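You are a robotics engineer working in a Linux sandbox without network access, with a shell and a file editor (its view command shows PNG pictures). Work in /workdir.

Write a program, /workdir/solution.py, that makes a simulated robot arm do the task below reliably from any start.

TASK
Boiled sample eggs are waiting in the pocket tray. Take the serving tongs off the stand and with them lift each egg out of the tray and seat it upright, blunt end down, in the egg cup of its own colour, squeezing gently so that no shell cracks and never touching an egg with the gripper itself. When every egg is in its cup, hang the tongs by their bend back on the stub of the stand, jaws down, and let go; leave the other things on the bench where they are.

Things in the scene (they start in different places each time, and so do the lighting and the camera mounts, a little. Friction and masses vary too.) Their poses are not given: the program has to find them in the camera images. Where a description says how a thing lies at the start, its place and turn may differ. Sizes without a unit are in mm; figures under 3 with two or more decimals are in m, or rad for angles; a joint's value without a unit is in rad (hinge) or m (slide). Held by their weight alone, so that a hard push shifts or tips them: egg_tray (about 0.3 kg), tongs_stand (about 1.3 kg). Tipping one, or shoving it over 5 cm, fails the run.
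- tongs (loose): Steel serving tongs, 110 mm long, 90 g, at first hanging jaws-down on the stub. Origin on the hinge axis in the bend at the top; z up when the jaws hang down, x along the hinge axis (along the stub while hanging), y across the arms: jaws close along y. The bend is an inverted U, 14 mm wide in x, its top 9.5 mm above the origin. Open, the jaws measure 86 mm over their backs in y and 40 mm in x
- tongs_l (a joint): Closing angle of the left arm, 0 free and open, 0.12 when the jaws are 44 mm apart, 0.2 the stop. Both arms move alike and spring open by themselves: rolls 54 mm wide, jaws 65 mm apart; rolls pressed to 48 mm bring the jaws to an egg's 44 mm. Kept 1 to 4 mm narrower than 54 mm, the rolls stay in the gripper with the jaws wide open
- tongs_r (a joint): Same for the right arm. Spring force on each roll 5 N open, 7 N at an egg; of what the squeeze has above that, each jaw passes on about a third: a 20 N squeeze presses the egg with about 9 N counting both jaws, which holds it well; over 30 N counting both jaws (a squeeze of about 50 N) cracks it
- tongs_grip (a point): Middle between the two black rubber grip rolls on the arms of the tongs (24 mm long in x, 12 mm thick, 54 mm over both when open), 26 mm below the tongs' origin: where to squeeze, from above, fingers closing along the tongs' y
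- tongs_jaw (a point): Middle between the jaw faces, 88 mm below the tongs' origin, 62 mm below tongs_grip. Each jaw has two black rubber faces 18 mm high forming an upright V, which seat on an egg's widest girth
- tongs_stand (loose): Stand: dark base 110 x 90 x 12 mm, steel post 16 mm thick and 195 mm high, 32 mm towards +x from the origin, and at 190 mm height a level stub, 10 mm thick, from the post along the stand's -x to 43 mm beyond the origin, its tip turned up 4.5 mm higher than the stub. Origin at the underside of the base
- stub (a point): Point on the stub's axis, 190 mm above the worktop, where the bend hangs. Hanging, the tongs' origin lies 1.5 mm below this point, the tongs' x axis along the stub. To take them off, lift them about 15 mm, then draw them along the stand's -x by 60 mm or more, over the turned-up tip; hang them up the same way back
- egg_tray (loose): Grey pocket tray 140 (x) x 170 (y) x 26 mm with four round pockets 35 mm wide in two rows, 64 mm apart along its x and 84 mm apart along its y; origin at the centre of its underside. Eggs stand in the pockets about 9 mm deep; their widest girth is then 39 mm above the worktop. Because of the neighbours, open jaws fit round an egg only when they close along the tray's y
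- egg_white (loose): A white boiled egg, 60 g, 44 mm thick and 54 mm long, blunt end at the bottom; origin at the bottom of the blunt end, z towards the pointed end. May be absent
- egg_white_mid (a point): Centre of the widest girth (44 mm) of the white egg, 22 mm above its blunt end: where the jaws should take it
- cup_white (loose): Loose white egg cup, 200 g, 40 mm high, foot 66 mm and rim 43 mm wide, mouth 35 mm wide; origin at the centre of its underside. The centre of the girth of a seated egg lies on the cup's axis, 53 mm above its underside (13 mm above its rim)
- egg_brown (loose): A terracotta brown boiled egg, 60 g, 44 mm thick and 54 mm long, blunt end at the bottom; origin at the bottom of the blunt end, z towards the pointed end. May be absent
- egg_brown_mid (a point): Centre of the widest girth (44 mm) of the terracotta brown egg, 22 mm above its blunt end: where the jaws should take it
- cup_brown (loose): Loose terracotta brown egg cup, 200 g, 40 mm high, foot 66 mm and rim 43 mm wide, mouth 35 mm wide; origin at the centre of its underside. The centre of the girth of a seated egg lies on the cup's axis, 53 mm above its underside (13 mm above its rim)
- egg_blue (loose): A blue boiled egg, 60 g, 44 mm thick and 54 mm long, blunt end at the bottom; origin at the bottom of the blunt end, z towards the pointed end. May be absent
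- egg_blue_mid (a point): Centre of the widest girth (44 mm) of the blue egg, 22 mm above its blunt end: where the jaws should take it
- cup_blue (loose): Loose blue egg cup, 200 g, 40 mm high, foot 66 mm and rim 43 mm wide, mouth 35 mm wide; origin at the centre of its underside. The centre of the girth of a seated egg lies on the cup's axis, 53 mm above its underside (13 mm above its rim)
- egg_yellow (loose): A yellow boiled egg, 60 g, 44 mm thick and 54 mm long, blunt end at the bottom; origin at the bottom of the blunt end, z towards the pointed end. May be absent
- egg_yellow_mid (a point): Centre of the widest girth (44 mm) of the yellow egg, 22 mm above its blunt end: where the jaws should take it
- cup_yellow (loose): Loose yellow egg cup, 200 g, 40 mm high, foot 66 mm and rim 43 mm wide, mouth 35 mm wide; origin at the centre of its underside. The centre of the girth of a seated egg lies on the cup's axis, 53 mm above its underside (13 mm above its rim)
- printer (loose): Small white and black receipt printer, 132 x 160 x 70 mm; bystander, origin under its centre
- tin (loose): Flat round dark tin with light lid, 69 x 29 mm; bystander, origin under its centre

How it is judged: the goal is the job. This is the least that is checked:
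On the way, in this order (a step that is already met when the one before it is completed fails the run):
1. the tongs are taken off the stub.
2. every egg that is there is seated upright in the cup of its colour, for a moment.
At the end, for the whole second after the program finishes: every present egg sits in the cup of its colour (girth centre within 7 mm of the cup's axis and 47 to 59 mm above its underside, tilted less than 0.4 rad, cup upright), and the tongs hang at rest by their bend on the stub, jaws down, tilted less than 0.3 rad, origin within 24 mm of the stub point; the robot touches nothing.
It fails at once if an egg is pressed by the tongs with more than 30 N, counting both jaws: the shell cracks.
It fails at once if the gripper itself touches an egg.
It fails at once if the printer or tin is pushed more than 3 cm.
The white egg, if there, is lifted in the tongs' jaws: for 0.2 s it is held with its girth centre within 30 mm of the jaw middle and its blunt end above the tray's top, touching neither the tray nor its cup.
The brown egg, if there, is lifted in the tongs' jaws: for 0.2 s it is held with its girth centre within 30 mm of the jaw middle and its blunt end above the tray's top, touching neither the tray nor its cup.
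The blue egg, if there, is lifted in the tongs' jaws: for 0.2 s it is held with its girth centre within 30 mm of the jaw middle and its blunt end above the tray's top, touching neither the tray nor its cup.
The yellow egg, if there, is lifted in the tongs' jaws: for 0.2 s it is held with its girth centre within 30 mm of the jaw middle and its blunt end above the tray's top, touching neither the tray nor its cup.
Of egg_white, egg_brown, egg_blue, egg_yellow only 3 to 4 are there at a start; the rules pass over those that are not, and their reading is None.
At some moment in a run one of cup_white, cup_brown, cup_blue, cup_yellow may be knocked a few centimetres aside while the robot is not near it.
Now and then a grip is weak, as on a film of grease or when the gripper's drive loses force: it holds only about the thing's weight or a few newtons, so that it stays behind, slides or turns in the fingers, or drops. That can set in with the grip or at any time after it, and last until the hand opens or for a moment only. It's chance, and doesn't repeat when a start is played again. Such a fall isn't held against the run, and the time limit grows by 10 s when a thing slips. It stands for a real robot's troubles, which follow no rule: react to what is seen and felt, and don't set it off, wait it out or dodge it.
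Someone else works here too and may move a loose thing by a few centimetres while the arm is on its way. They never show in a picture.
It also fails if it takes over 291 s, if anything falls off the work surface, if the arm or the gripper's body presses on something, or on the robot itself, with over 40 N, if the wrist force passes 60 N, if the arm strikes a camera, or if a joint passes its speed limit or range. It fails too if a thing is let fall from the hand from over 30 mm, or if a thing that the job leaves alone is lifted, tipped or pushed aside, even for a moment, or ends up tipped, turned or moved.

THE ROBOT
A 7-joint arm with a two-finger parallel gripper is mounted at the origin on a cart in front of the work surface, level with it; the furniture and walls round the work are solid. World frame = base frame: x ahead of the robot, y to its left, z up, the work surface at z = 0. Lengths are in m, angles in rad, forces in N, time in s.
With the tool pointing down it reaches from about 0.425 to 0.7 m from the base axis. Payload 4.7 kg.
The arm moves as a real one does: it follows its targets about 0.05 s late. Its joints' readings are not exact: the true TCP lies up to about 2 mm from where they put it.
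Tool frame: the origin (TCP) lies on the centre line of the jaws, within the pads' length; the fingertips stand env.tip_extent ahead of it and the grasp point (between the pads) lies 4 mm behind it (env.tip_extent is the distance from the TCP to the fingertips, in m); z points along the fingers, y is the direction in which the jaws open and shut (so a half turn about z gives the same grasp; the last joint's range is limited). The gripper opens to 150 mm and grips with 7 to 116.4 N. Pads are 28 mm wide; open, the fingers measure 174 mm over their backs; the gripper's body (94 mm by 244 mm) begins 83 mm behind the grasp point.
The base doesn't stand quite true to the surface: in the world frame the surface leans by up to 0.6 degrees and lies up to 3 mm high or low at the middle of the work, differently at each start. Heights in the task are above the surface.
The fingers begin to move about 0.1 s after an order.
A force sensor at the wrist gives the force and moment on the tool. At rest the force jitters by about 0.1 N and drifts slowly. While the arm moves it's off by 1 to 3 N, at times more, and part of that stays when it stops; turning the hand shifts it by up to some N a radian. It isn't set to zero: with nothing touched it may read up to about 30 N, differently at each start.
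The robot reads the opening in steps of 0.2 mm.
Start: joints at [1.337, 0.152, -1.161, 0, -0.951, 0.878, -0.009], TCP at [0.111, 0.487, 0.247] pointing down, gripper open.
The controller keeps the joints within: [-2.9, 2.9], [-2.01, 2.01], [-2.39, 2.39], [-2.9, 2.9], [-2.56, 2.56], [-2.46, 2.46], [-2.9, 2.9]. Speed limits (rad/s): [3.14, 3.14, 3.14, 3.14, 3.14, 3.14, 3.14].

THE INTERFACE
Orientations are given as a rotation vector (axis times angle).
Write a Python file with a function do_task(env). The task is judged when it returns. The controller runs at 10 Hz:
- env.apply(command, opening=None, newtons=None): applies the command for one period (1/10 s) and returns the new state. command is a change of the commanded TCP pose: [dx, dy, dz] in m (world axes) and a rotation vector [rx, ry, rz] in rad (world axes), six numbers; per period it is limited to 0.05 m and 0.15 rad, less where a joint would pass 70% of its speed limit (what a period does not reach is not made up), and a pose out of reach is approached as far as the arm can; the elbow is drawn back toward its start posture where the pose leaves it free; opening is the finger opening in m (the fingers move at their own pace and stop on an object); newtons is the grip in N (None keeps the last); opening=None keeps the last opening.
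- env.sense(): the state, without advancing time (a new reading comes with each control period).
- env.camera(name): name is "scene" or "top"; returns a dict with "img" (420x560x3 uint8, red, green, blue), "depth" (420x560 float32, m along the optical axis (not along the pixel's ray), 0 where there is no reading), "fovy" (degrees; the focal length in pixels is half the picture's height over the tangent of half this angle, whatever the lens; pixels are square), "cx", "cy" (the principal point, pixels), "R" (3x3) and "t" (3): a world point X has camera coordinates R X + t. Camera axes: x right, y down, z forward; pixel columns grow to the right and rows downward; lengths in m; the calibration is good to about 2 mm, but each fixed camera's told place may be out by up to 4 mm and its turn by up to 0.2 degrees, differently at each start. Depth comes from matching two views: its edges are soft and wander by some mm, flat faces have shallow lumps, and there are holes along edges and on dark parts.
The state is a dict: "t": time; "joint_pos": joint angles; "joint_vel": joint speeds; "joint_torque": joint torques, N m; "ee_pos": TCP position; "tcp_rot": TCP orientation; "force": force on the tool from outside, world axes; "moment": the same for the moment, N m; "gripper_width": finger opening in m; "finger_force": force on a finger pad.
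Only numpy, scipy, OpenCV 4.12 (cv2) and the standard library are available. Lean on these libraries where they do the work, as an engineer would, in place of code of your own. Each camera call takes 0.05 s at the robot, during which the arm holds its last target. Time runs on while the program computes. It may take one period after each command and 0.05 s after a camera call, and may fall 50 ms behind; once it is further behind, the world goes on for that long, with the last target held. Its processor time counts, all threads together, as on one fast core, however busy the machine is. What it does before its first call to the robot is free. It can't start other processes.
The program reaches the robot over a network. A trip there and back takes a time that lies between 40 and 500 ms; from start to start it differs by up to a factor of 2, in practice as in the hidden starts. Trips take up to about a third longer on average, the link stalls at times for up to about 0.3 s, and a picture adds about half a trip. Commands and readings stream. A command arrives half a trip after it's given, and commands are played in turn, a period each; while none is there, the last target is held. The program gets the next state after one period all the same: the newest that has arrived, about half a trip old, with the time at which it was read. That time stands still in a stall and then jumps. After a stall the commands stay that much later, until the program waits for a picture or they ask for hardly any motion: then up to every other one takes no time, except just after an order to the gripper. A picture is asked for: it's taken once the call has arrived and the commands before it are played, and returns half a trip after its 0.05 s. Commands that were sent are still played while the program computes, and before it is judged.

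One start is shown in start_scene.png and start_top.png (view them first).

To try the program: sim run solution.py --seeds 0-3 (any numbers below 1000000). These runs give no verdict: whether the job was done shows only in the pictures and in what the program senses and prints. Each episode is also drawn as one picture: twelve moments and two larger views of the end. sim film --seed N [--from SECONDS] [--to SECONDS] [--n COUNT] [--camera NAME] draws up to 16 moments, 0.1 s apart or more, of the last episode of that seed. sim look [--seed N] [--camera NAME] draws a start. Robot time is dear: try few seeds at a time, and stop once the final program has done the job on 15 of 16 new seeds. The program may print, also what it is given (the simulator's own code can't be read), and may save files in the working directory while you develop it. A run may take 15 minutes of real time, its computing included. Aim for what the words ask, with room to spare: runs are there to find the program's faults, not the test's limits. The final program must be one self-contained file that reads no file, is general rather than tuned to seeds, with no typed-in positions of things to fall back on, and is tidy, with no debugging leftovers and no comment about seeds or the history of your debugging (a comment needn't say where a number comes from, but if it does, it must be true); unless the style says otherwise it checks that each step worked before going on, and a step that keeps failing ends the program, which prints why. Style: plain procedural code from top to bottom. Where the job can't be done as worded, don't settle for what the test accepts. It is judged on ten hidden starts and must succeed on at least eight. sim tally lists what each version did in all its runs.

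View /workdir/start_scene.png

View /workdir/start_top.png

```bash
cd /workdir; ls -la; sim --help; sim run --help; sim film --help; sim look --help; nproc; python3 -c "import matplotlib; print(matplotlib.__version__)"; python3 --version
```

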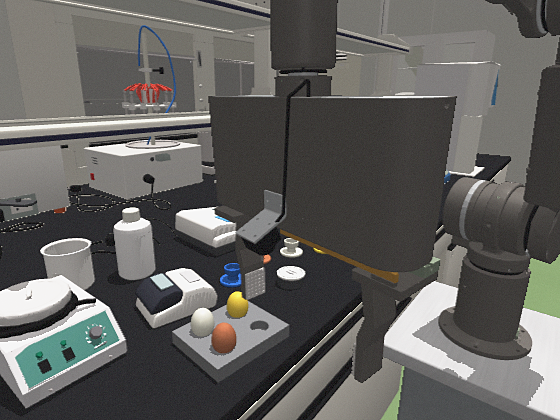

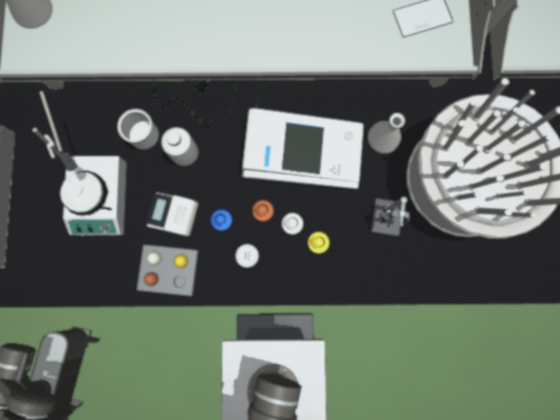

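```text
total 652
drwxr-xr-x  3 agent agent   4096 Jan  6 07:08 .
drwxr-xr-x 23 root  root    4096 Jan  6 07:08 ..
drwxr-xr-x  2 agent agent   4096 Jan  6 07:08 pics
-rw-r--r--  1 agent agent 425105 Jan  1  1970 start_scene.png
-rw-r--r--  1 agent agent 225683 Jan  1  1970 start_top.png
usage: sim [-h] {run,look,film,tally} ...

positional arguments:
  {run,look,film,tally}

options:
  -h, --help            show this help message and exit
usage: sim run [-h] [--seeds SEEDS] [--film] program

positional arguments:
  program

options:
  -h, --help     show this help message and exit
  --seeds SEEDS
  --film
usage: sim film [-h] [--seed SEED] [--from START] [--to STOP] [--n N]
                [--camera CAMERA]

options:
  -h, --help       show this help message and exit
  --seed SEED
  --from START
  --to STOP
  --n N
  --camera CAMERA
usage: sim look [-h] [--seed SEED] [--camera CAMERA]

options:
  -h, --help       show this help message and exit
  --seed SEED
  --camera CAMERA
4
Python 3.13.15
Traceback (most recent call last):
  File "<string>", line 1, in <module>
    import matplotlib; print(matplotlib.__version__)
    ^^^^^^^^^^^^^^^^^
ModuleNotFoundError: No module named 'matplotlib'
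```

```bash
cd /workdir; mkdir -p d; cat > probe.py <<'E'
import numpy as np, pickle, time, os
def do_task(env):
    s=env.sense(); print(s, env.tip_extent, [a for a in dir(env) if a[0]!='_'])
    out={}
    for n in ('top','scene'):
        c=env.camera(n); out[n]=c
        print(n,{k:v for k,v in c.items() if k not in('img','depth')}, -c['R'].T@c['t'], env.sense()['t'])
    pickle.dump(out,open('/workdir/d/start_%d.pkl'%len([f for f in os.listdir('/workdir/d') if f.startswith('start')]),'wb'))
E
sim run probe.py --seeds 0; ls d pics; for s in 1 2 3; do sim look --seed $s; done
```

```text
seed 0: ran (1.72 s)
  peaks (forces smoothed over 0.04 s; joint_speed as a share of its limit): {'wrist_N': 0.09, 'joint_speed': 0.0}
  printed:
    {'t': 0.0, 'joint_pos': array([ 1.3365966 ,  0.15838066, -1.16092779,  0.00443209, -0.95607792,
            0.87760303, -0.00931251]), 'joint_vel': array([-0.00197562, -0.00038328,  0.00045675, -0.0003553 ,  0.00106929,
            0.00239011,  0.00018954]), 'joint_torque': array([ -0.08932866, -28.93870463,  34.65977749,  -0.89948193,
             2.76993488,   0.17800958,   0.05399078]), 'ee_pos': array([0.10919605, 0.48588259, 0.24258616]), 'tcp_rot': array([ 1.95228647, -2.4464843 ,  0.00570238]), 'force': array([  5.41500154,  10.28694127, -17.22292705]), 'moment': array([ 0.43152459, -0.04522371,  0.10591909]), 'finger_force': 0.0, 'gripper_width': 0.14994000000000002} 0.008 ['IKError', 'apply', 'camera', 'sense', 'tip_extent']
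    top {'fovy': 49.6145600015913, 'cx': 276.9828768229796, 'cy': 207.26822781907183, 'R': array([[ 0.00405485, -0.99998626, -0.0033235 ],
           [-0.98998688, -0.0035453 , -0.1411149 ],
           [ 0.14110117,  0.00386242, -0.98998765]]), 't': array([7.73921883e-05, 5.61804862e-01, 1.36957762e+00])} [ 0.36293012 -0.00322072  1.43514422] 0.1333
    scene {'fovy': 59.09485766742698, 'cx': 274.7375484633668, 'cy': 205.59575905859353, 'R': array([[-0.80870816, -0.58753785, -0.02811392],
           [-0.15974941,  0.26538177, -0.95081683],
           [ 0.56610179, -0.76444215, -0.30847523]]), 't': array([0.4048104 , 0.21347183, 0.73822375])} [-0.05643431  0.74551925  0.44207716] 0.375
1 run
d:
start_0.pkl

pics:
picture: /workdir/pics/look_1.png
picture: /workdir/pics/look_2.png
picture: /workdir/pics/look_3.png
```

View /workdir/pics/look_1.png

View /workdir/pics/look_2.png

View /workdir/pics/look_3.png

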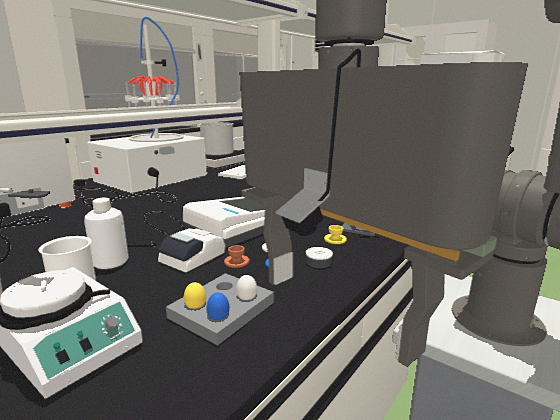

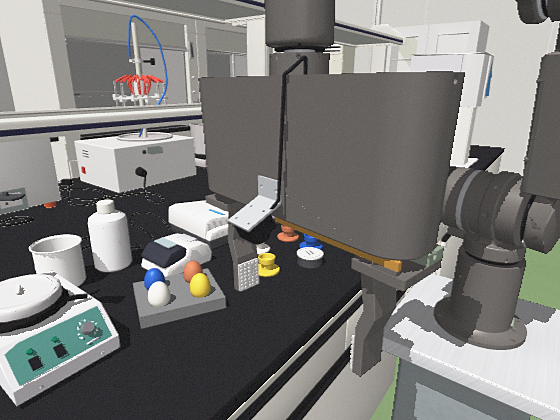

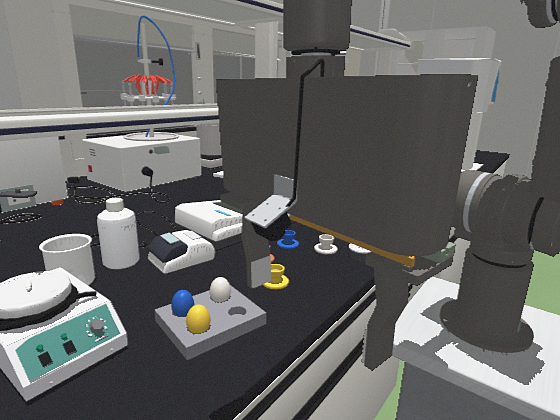

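```bash
cd /workdir; rm d/*; cat > probe.py <<'E'
import numpy as np, pickle, time, os
def do_task(env):
    out={'top0':env.camera('top')}
    log=[]
    for i in range(10): log.append(env.apply([0.01,-0.005,0.022,0,0,0]))
    for i in range(8): log.append(env.apply([0,0,0,0,0,0]))
    print(log[-1]['ee_pos'],log[-1]['joint_pos'])
    for n in ('top','scene'):
        out[n]=[env.camera(n) for i in range(4)]
    out['log']=log
    print(env.sense()['t'])
    pickle.dump(out,open('/workdir/d/s_%d.pkl'%int(time.time()*1000),'wb'))
E
for s in 0 1 2 3 4 5; do sim run probe.py --seeds $s; mv d/s_*.pkl d/start$s.pkl; done; ls d pics
cat > v.py <<'E'
import pickle,cv2,numpy as np
D=[pickle.load(open(f'd/start{i}.pkl','rb')) for i in range(6)]
t=[cv2.resize(d['top'][0]['img'][150:320,110:450,::-1],None,fx=2.5,fy=2.5,interpolation=cv2.INTER_CUBIC) for d in D]
cv2.imwrite('pics/a.png',np.vstack([np.hstack(t[i:i+2]) for i in (0,2,4)]))
t=[cv2.resize(d['scene'][0]['img'][120:390,110:450,::-1],None,fx=2.5,fy=2.5,interpolation=cv2.INTER_CUBIC) for d in D]
cv2.imwrite('pics/b.png',np.vstack([np.hstack(t[i:i+2]) for i in (0,2,4)]))
E
python3 v.py
```

View /workdir/pics/a.png

View /workdir/pics/b.png

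```text
seed 0: ran (4.75 s)
  peaks (forces smoothed over 0.04 s; joint_speed as a share of its limit): {'wrist_N': 8.04, 'joint_speed': 0.32}
  printed:
    [0.21245443 0.4372932  0.46598183] [ 1.10819777e+00  3.29351170e-01 -4.49875029e-01  1.24415428e-03
     -8.71248849e-01  1.49243351e+00 -2.36282746e-01]
    3.4
seed 0 drawn, picture: /workdir/pics/film_2_0.png
1 run
seed 1: ran (4.68 s)
  peaks (forces smoothed over 0.04 s; joint_speed as a share of its limit): {'wrist_N': 7.44, 'joint_speed': 0.32}
  printed:
    [0.21287886 0.43688456 0.46618919] [ 1.10721676e+00  3.28309200e-01 -4.51062147e-01  9.90030900e-04
     -8.69971591e-01  1.49326006e+00 -2.33165269e-01]
    3.325
seed 1 drawn, picture: /workdir/pics/film_3_1.png
1 run
seed 2: ran (4.43 s)
  peaks (forces smoothed over 0.04 s; joint_speed as a share of its limit): {'wrist_N': 7.13, 'joint_speed': 0.32}
  printed:
    [0.21047024 0.43826144 0.46628843] [ 1.11294887e+00  3.27606442e-01 -4.52028737e-01  9.40301282e-04
     -8.68913222e-01  1.49309083e+00 -2.35102724e-01]
    3.1
seed 2 drawn, picture: /workdir/pics/film_4_2.png
1 run
seed 3: ran (4.44 s)
  peaks (forces smoothed over 0.04 s; joint_speed as a share of its limit): {'wrist_N': 9.08, 'joint_speed': 0.32}
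  printed:
    [0.21302315 0.4373828  0.46745452] [ 1.10775200e+00  3.27876017e-01 -4.48493387e-01  4.94283647e-04
     -8.69217993e-01  1.49301058e+00 -2.35554983e-01]
    3.1083
seed 3 drawn, picture: /workdir/pics/film_5_3.png
1 run
seed 4: ran (4.88 s)
  peaks (forces smoothed over 0.04 s; joint_speed as a share of its limit): {'wrist_N': 7.02, 'joint_speed': 0.32}
  printed:
    [0.21257884 0.43715354 0.46606119] [ 1.10795499e+00  3.29467401e-01 -4.49302104e-01  1.07884707e-03
     -8.71948749e-01  1.49214624e+00 -2.33135438e-01]
    3.5417
seed 4 drawn, picture: /workdir/pics/film_6_4.png
1 run
seed 5: ran (4.55 s)
  peaks (forces smoothed over 0.04 s; joint_speed as a share of its limit): {'wrist_N': 7.38, 'joint_speed': 0.32}
  printed:
    [0.20939872 0.44010631 0.46548254] [ 1.11530227  0.33282503 -0.44522287  0.00281021 -0.87606182  1.48760077
     -0.23690149]
    3.225
seed 5 drawn, picture: /workdir/pics/film_7_5.png
1 run
d:
start0.pkl
start1.pkl
start2.pkl
start3.pkl
start4.pkl
start5.pkl

pics:
film_2_0.png
film_3_1.png
film_4_2.png
film_5_3.png
film_6_4.png
film_7_5.png
look_1.png
look_2.png
look_3.png
```

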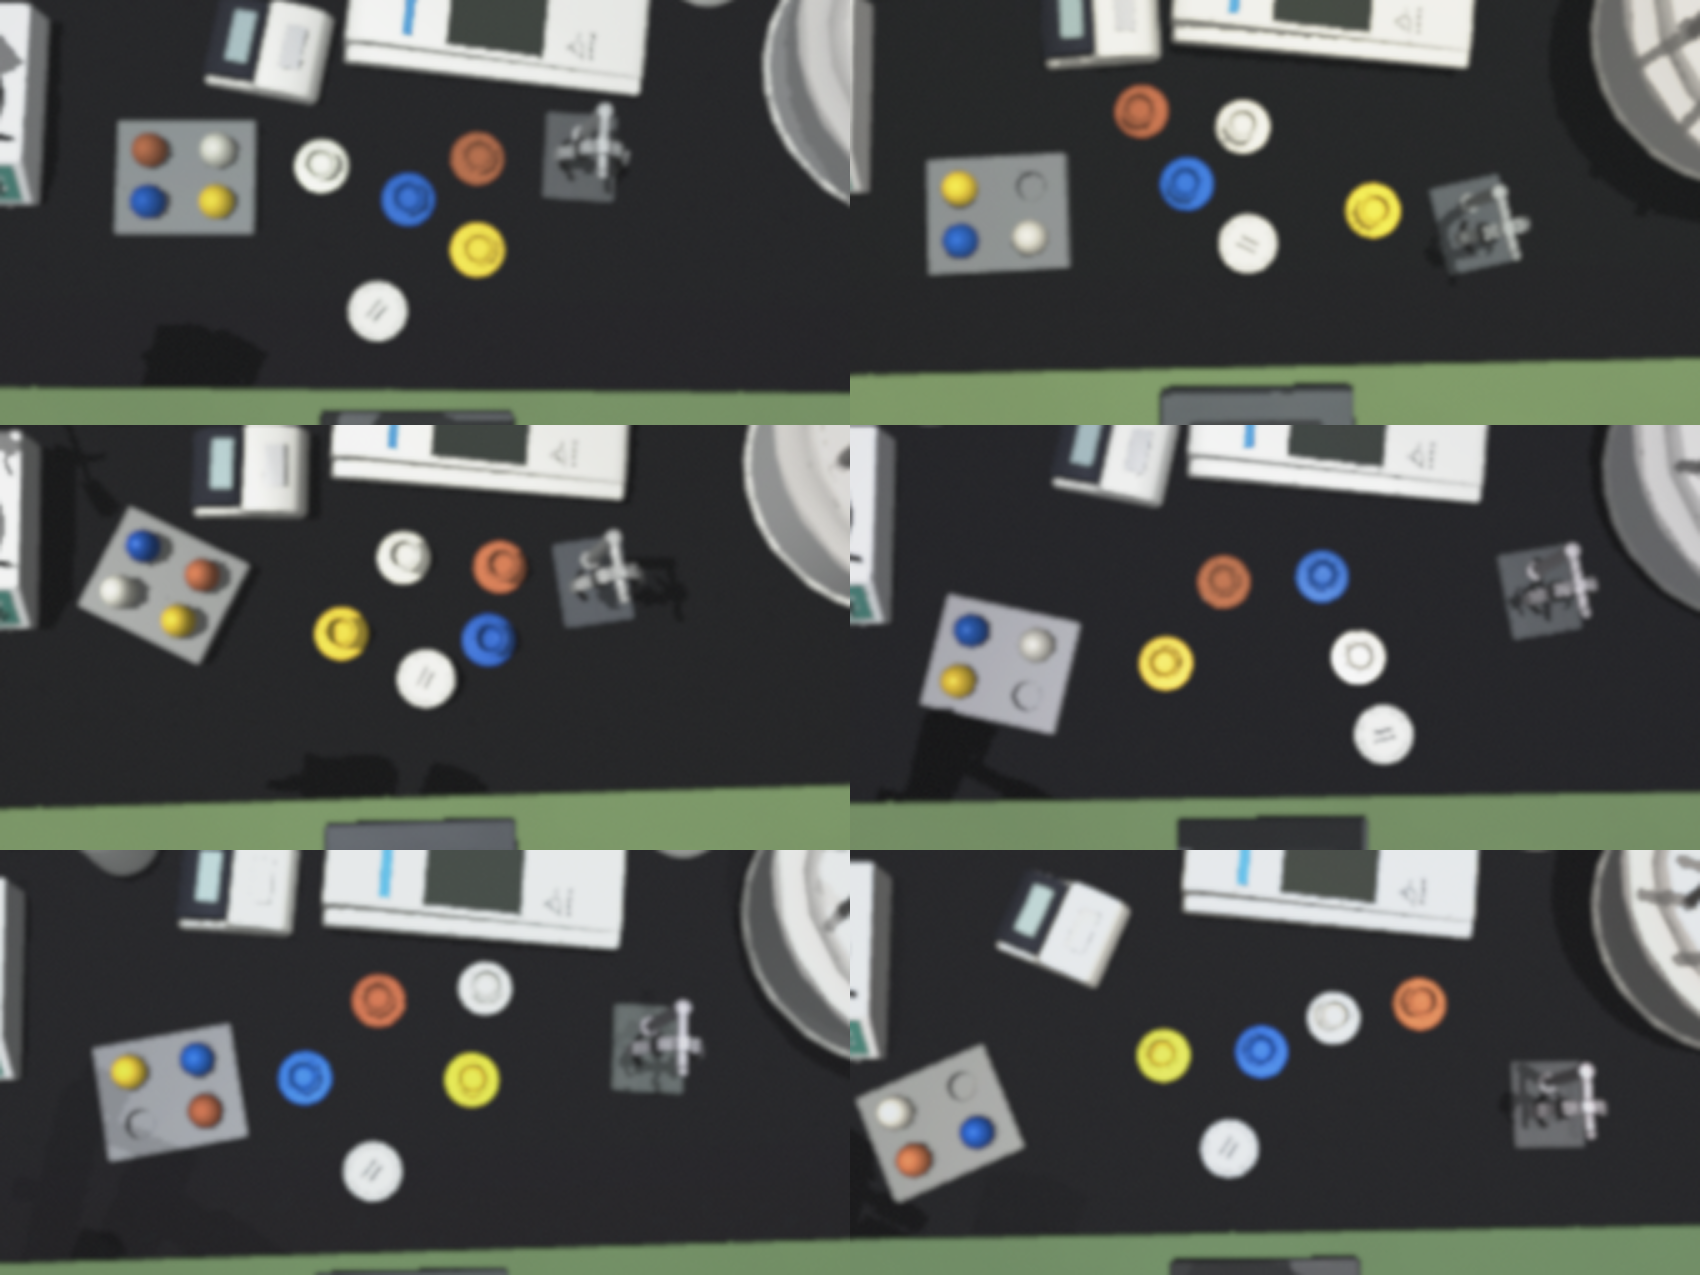

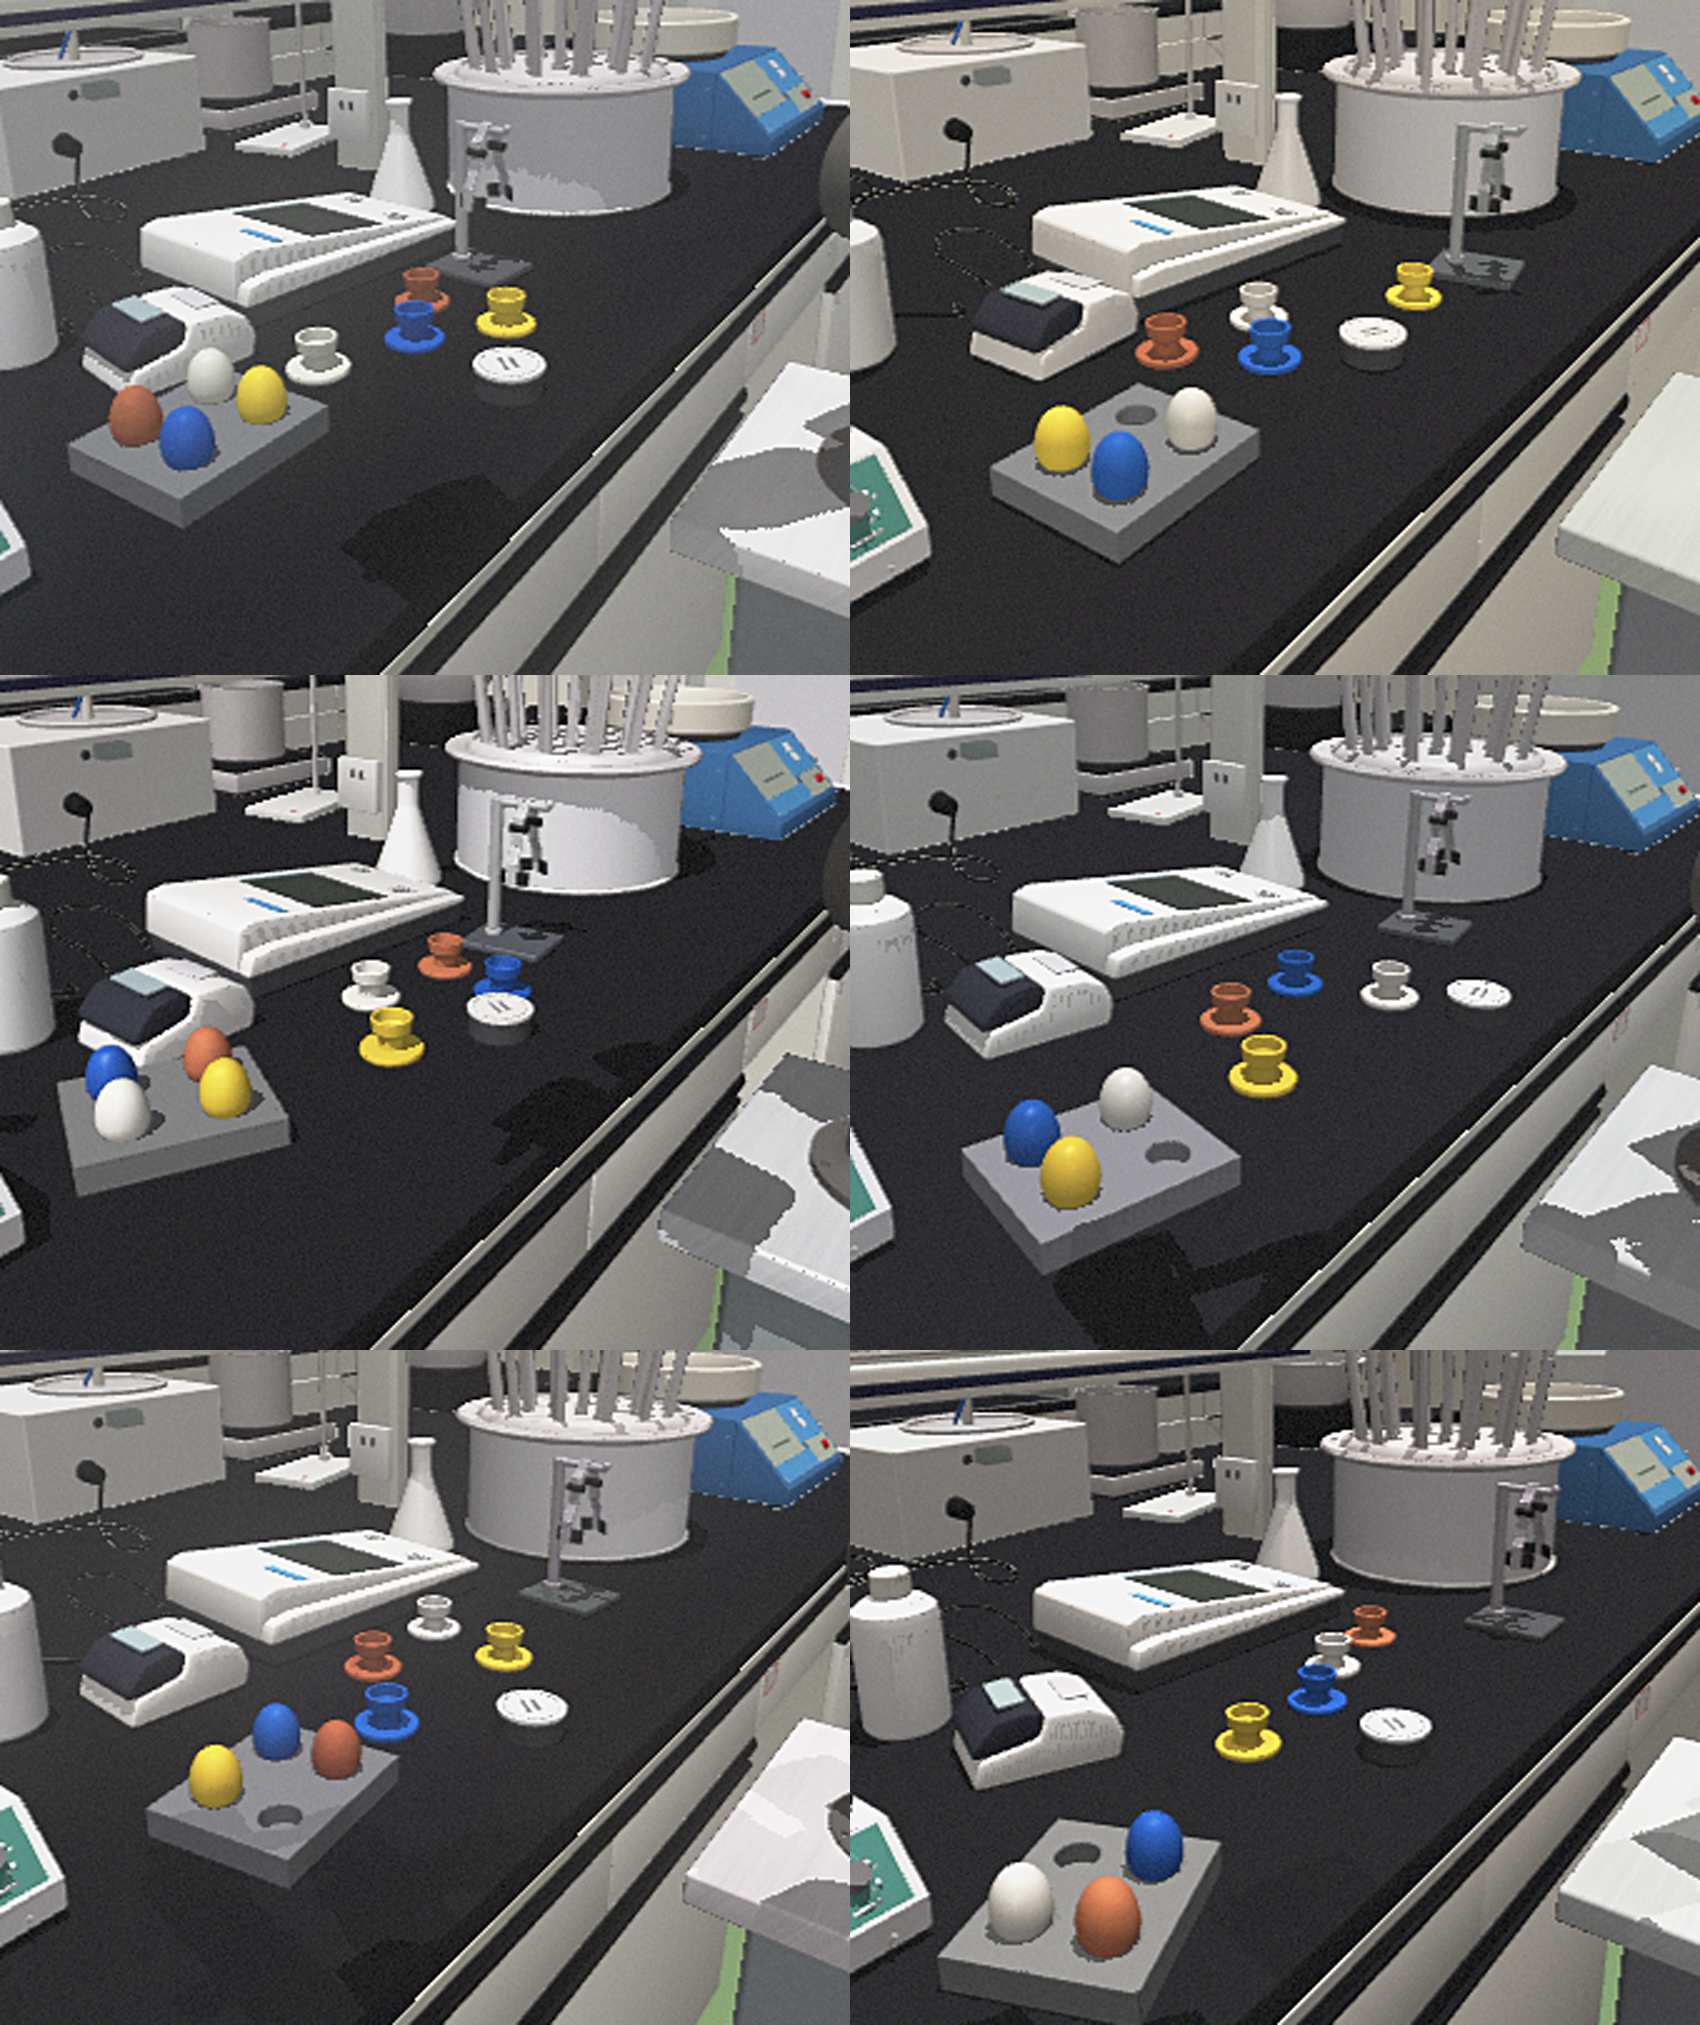

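```bash
cd /workdir; cat > v.py <<'E'
import pickle,cv2,numpy as np
D=[pickle.load(open(f'd/start{i}.pkl','rb')) for i in range(6)]
def cloud(c):
    h,w=c['depth'].shape; f=h/2/np.tan(np.radians(c['fovy'])/2)
    u,v=np.meshgrid(np.arange(w),np.arange(h)); z=c['depth']
    P=np.dstack([(u-c['cx'])/f*z,(v-c['cy'])/f*z,z]); return (P-c['t'])@c['R']
def col(c,lo,hi):
    z=cloud(c)[...,2]; im=cv2.applyColorMap(np.clip((z-lo)/(hi-lo)*255,0,255).astype('u1'),cv2.COLORMAP_TURBO); im[c['depth']==0]=0; return im
r=[]
for d in D[:2]:
    r.append(np.hstack([cv2.resize(col(d['top'][k],-.02,hi)[150:320,110:450],None,fx=2.5,fy=2.5,interpolation=0) for k,hi in((0,.08),(1,.22))]))
r.append(np.hstack([cv2.resize(col(d['scene'][0],-.02,.22)[120:390,110:450],None,fx=2.5,fy=2.5,interpolation=0) for d in D[:2]]))
cv2.imwrite('pics/a.png',np.vstack(r))
for d in D:
  for n in('top','scene'):
    c=d[n]; a=np.array([x['depth'] for x in c]); m=(a>0).all(0)
    print(n,c[0]['fovy'],c[0]['cx'],c[0]['cy'],-c[0]['R'].T@c[0]['t'],np.median(a.std(0)[m]),np.array([x['img'] for x in c]).std(0).mean())
  print([np.round(l['t'],2).item() for l in d['log']])
print(np.round([np.r_[l['ee_pos'],l['force']] for l in D[0]['log']],4))
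t=[];s=[]
for d,(u,v),(a,b) in zip(D,[(345,210),(362,240),(350,212),(390,217),(373,227),(394,252)],[(302,200),(362,203),(315,200),(342,195),(340,195),(378,202)]):
    im=np.mean([x['img'] for x in d['top']],0).astype('u1')
    t.append(cv2.resize(im[v-28:v+28,u-28:u+28,::-1],None,fx=10,fy=10,interpolation=cv2.INTER_CUBIC))
    im=np.mean([x['img'] for x in d['scene']],0).astype('u1')
    s.append(cv2.resize(im[b-40:b+40,a-28:a+28,::-1],None,fx=10,fy=10,interpolation=0))
cv2.imwrite('pics/b.png',np.vstack([np.hstack(t[:3]),np.hstack(t[3:]),np.hstack(s[:3])]))
E
python3 v.py
```

View /workdir/pics/a.png

View /workdir/pics/b.png

```text
top 49.6145600015913 276.9828768229796 207.26822781907183 [ 0.36293012 -0.00322072  1.43514422] 0.0028068752 0.33664101513419825
scene 59.09485766742698 274.7375484633668 205.59575905859353 [-0.05643431  0.74551925  0.44207716] 0.0019394215 1.9950168768559997
[0.24, 0.33, 0.44, 0.54, 0.64, 0.72, 0.83, 0.94, 1.03, 1.14, 1.23, 1.34, 1.44, 1.54, 1.64, 1.74, 1.84, 1.94]
top 49.6145600015913 276.9828768229796 207.26822781907183 [ 0.3767731  -0.00589536  1.43072106] 0.0028894332 0.353715007309022
scene 59.09485766742698 274.7375484633668 205.59575905859353 [-0.03754667  0.76601017  0.44388032] 0.00212869 2.176945892516639
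[0.22, 0.32, 0.43, 0.52, 0.62, 0.72, 0.82, 0.93, 1.03, 1.12, 1.23, 1.32, 1.42, 1.52, 1.62, 1.72, 1.82, 1.92]
top 49.6145600015913 276.9828768229796 207.26822781907183 [ 0.34688857 -0.02334623  1.45513335] 0.0029038507 0.32457946048080344
scene 59.09485766742698 274.7375484633668 205.59575905859353 [-0.06132126  0.74295336  0.44924837] 0.0019063738 2.1865972523375437
[0.31, 0.42, 0.52, 0.62, 0.72, 0.81, 0.92, 1.02, 1.11, 1.22, 1.32, 1.42, 1.52, 1.62, 1.71, 1.82, 1.92, 2.02]
top 49.6145600015913 276.9828768229796 207.26822781907183 [ 0.35054454 -0.01797023  1.4472727 ] 0.0028837728 0.32361367509952793
scene 59.09485766742698 274.7375484633668 205.59575905859353 [-0.05605855  0.75599682  0.44373239] 0.0019802288 2.1648922654762783
[0.2, 0.31, 0.42, 0.51, 0.6, 0.72, 0.81, 0.92, 1.02, 1.11, 1.2, 1.3, 1.41, 1.51, 1.61, 1.71, 1.81, 1.92]
top 49.6145600015913 276.9828768229796 207.26822781907183 [ 0.37510309 -0.00566121  1.43089693] 0.0028356551 0.317025794274732
scene 59.09485766742698 274.7375484633668 205.59575905859353 [-0.04220619  0.76951379  0.46454096] 0.0020637899 2.0662011995429235
[0.25, 0.35, 0.44, 0.52, 0.64, 0.75, 0.84, 0.94, 1.04, 1.12, 1.24, 1.27, 1.45, 1.55, 1.65, 1.75, 1.84, 1.94]
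top 49.6145600015913 276.9828768229796 207.26822781907183 [ 0.34077411 -0.02014537  1.45552193] 0.0029113106 0.30746236867999654
scene 59.09485766742698 274.7375484633668 205.59575905859353 [-0.05048127  0.77058358  0.4431571 ] 0.0021827733 2.2431512074292077
[0.12, 0.12, 0.4, 0.5, 0.6, 0.71, 0.8, 0.9, 1.01, 1.11, 1.2, 1.31, 1.41, 1.51, 1.61, 1.71, 1.81, 1.91]
[[  0.1092   0.486    0.2427   5.4367  10.3126 -17.7611]
 [  0.1106   0.4855   0.2543  -2.7724  12.6057 -19.6277]
 [  0.1245   0.4824   0.2708   5.9605  10.04   -20.1797]
 [  0.1329   0.4764   0.2934   4.2473  10.1465 -17.3738]
 [  0.1418   0.4715   0.3167   4.594   12.057  -17.1285]
 [  0.1489   0.4679   0.333    3.7996   9.341  -17.8485]
 [  0.1606   0.462    0.3589   3.4492   9.6833 -16.7919]
 [  0.1708   0.4551   0.3824   4.3105   8.5866 -18.5463]
 [  0.1799   0.4503   0.4026   5.459   11.1198 -16.1375]
 [  0.1909   0.4453   0.4266   5.4612  11.21   -17.1964]
 [  0.2003   0.441    0.4468   5.1472  10.6363 -17.5456]
 [  0.212    0.4367   0.4661   5.5798  10.7947 -14.7578]
 [  0.2121   0.436    0.4663   6.8997   8.2798 -19.1334]
 [  0.2089   0.439    0.4678   6.0576  10.0626 -15.9679]
 [  0.209    0.4394   0.4659   6.1322  10.6063 -17.0369]
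 [  0.2113   0.4386   0.4652   5.7153  10.7359 -17.6096]
 [  0.2124   0.4377   0.4655   5.6663  10.3614 -17.5888]
 [  0.2125   0.4373   0.466    5.6565  10.6004 -17.6562]]
```

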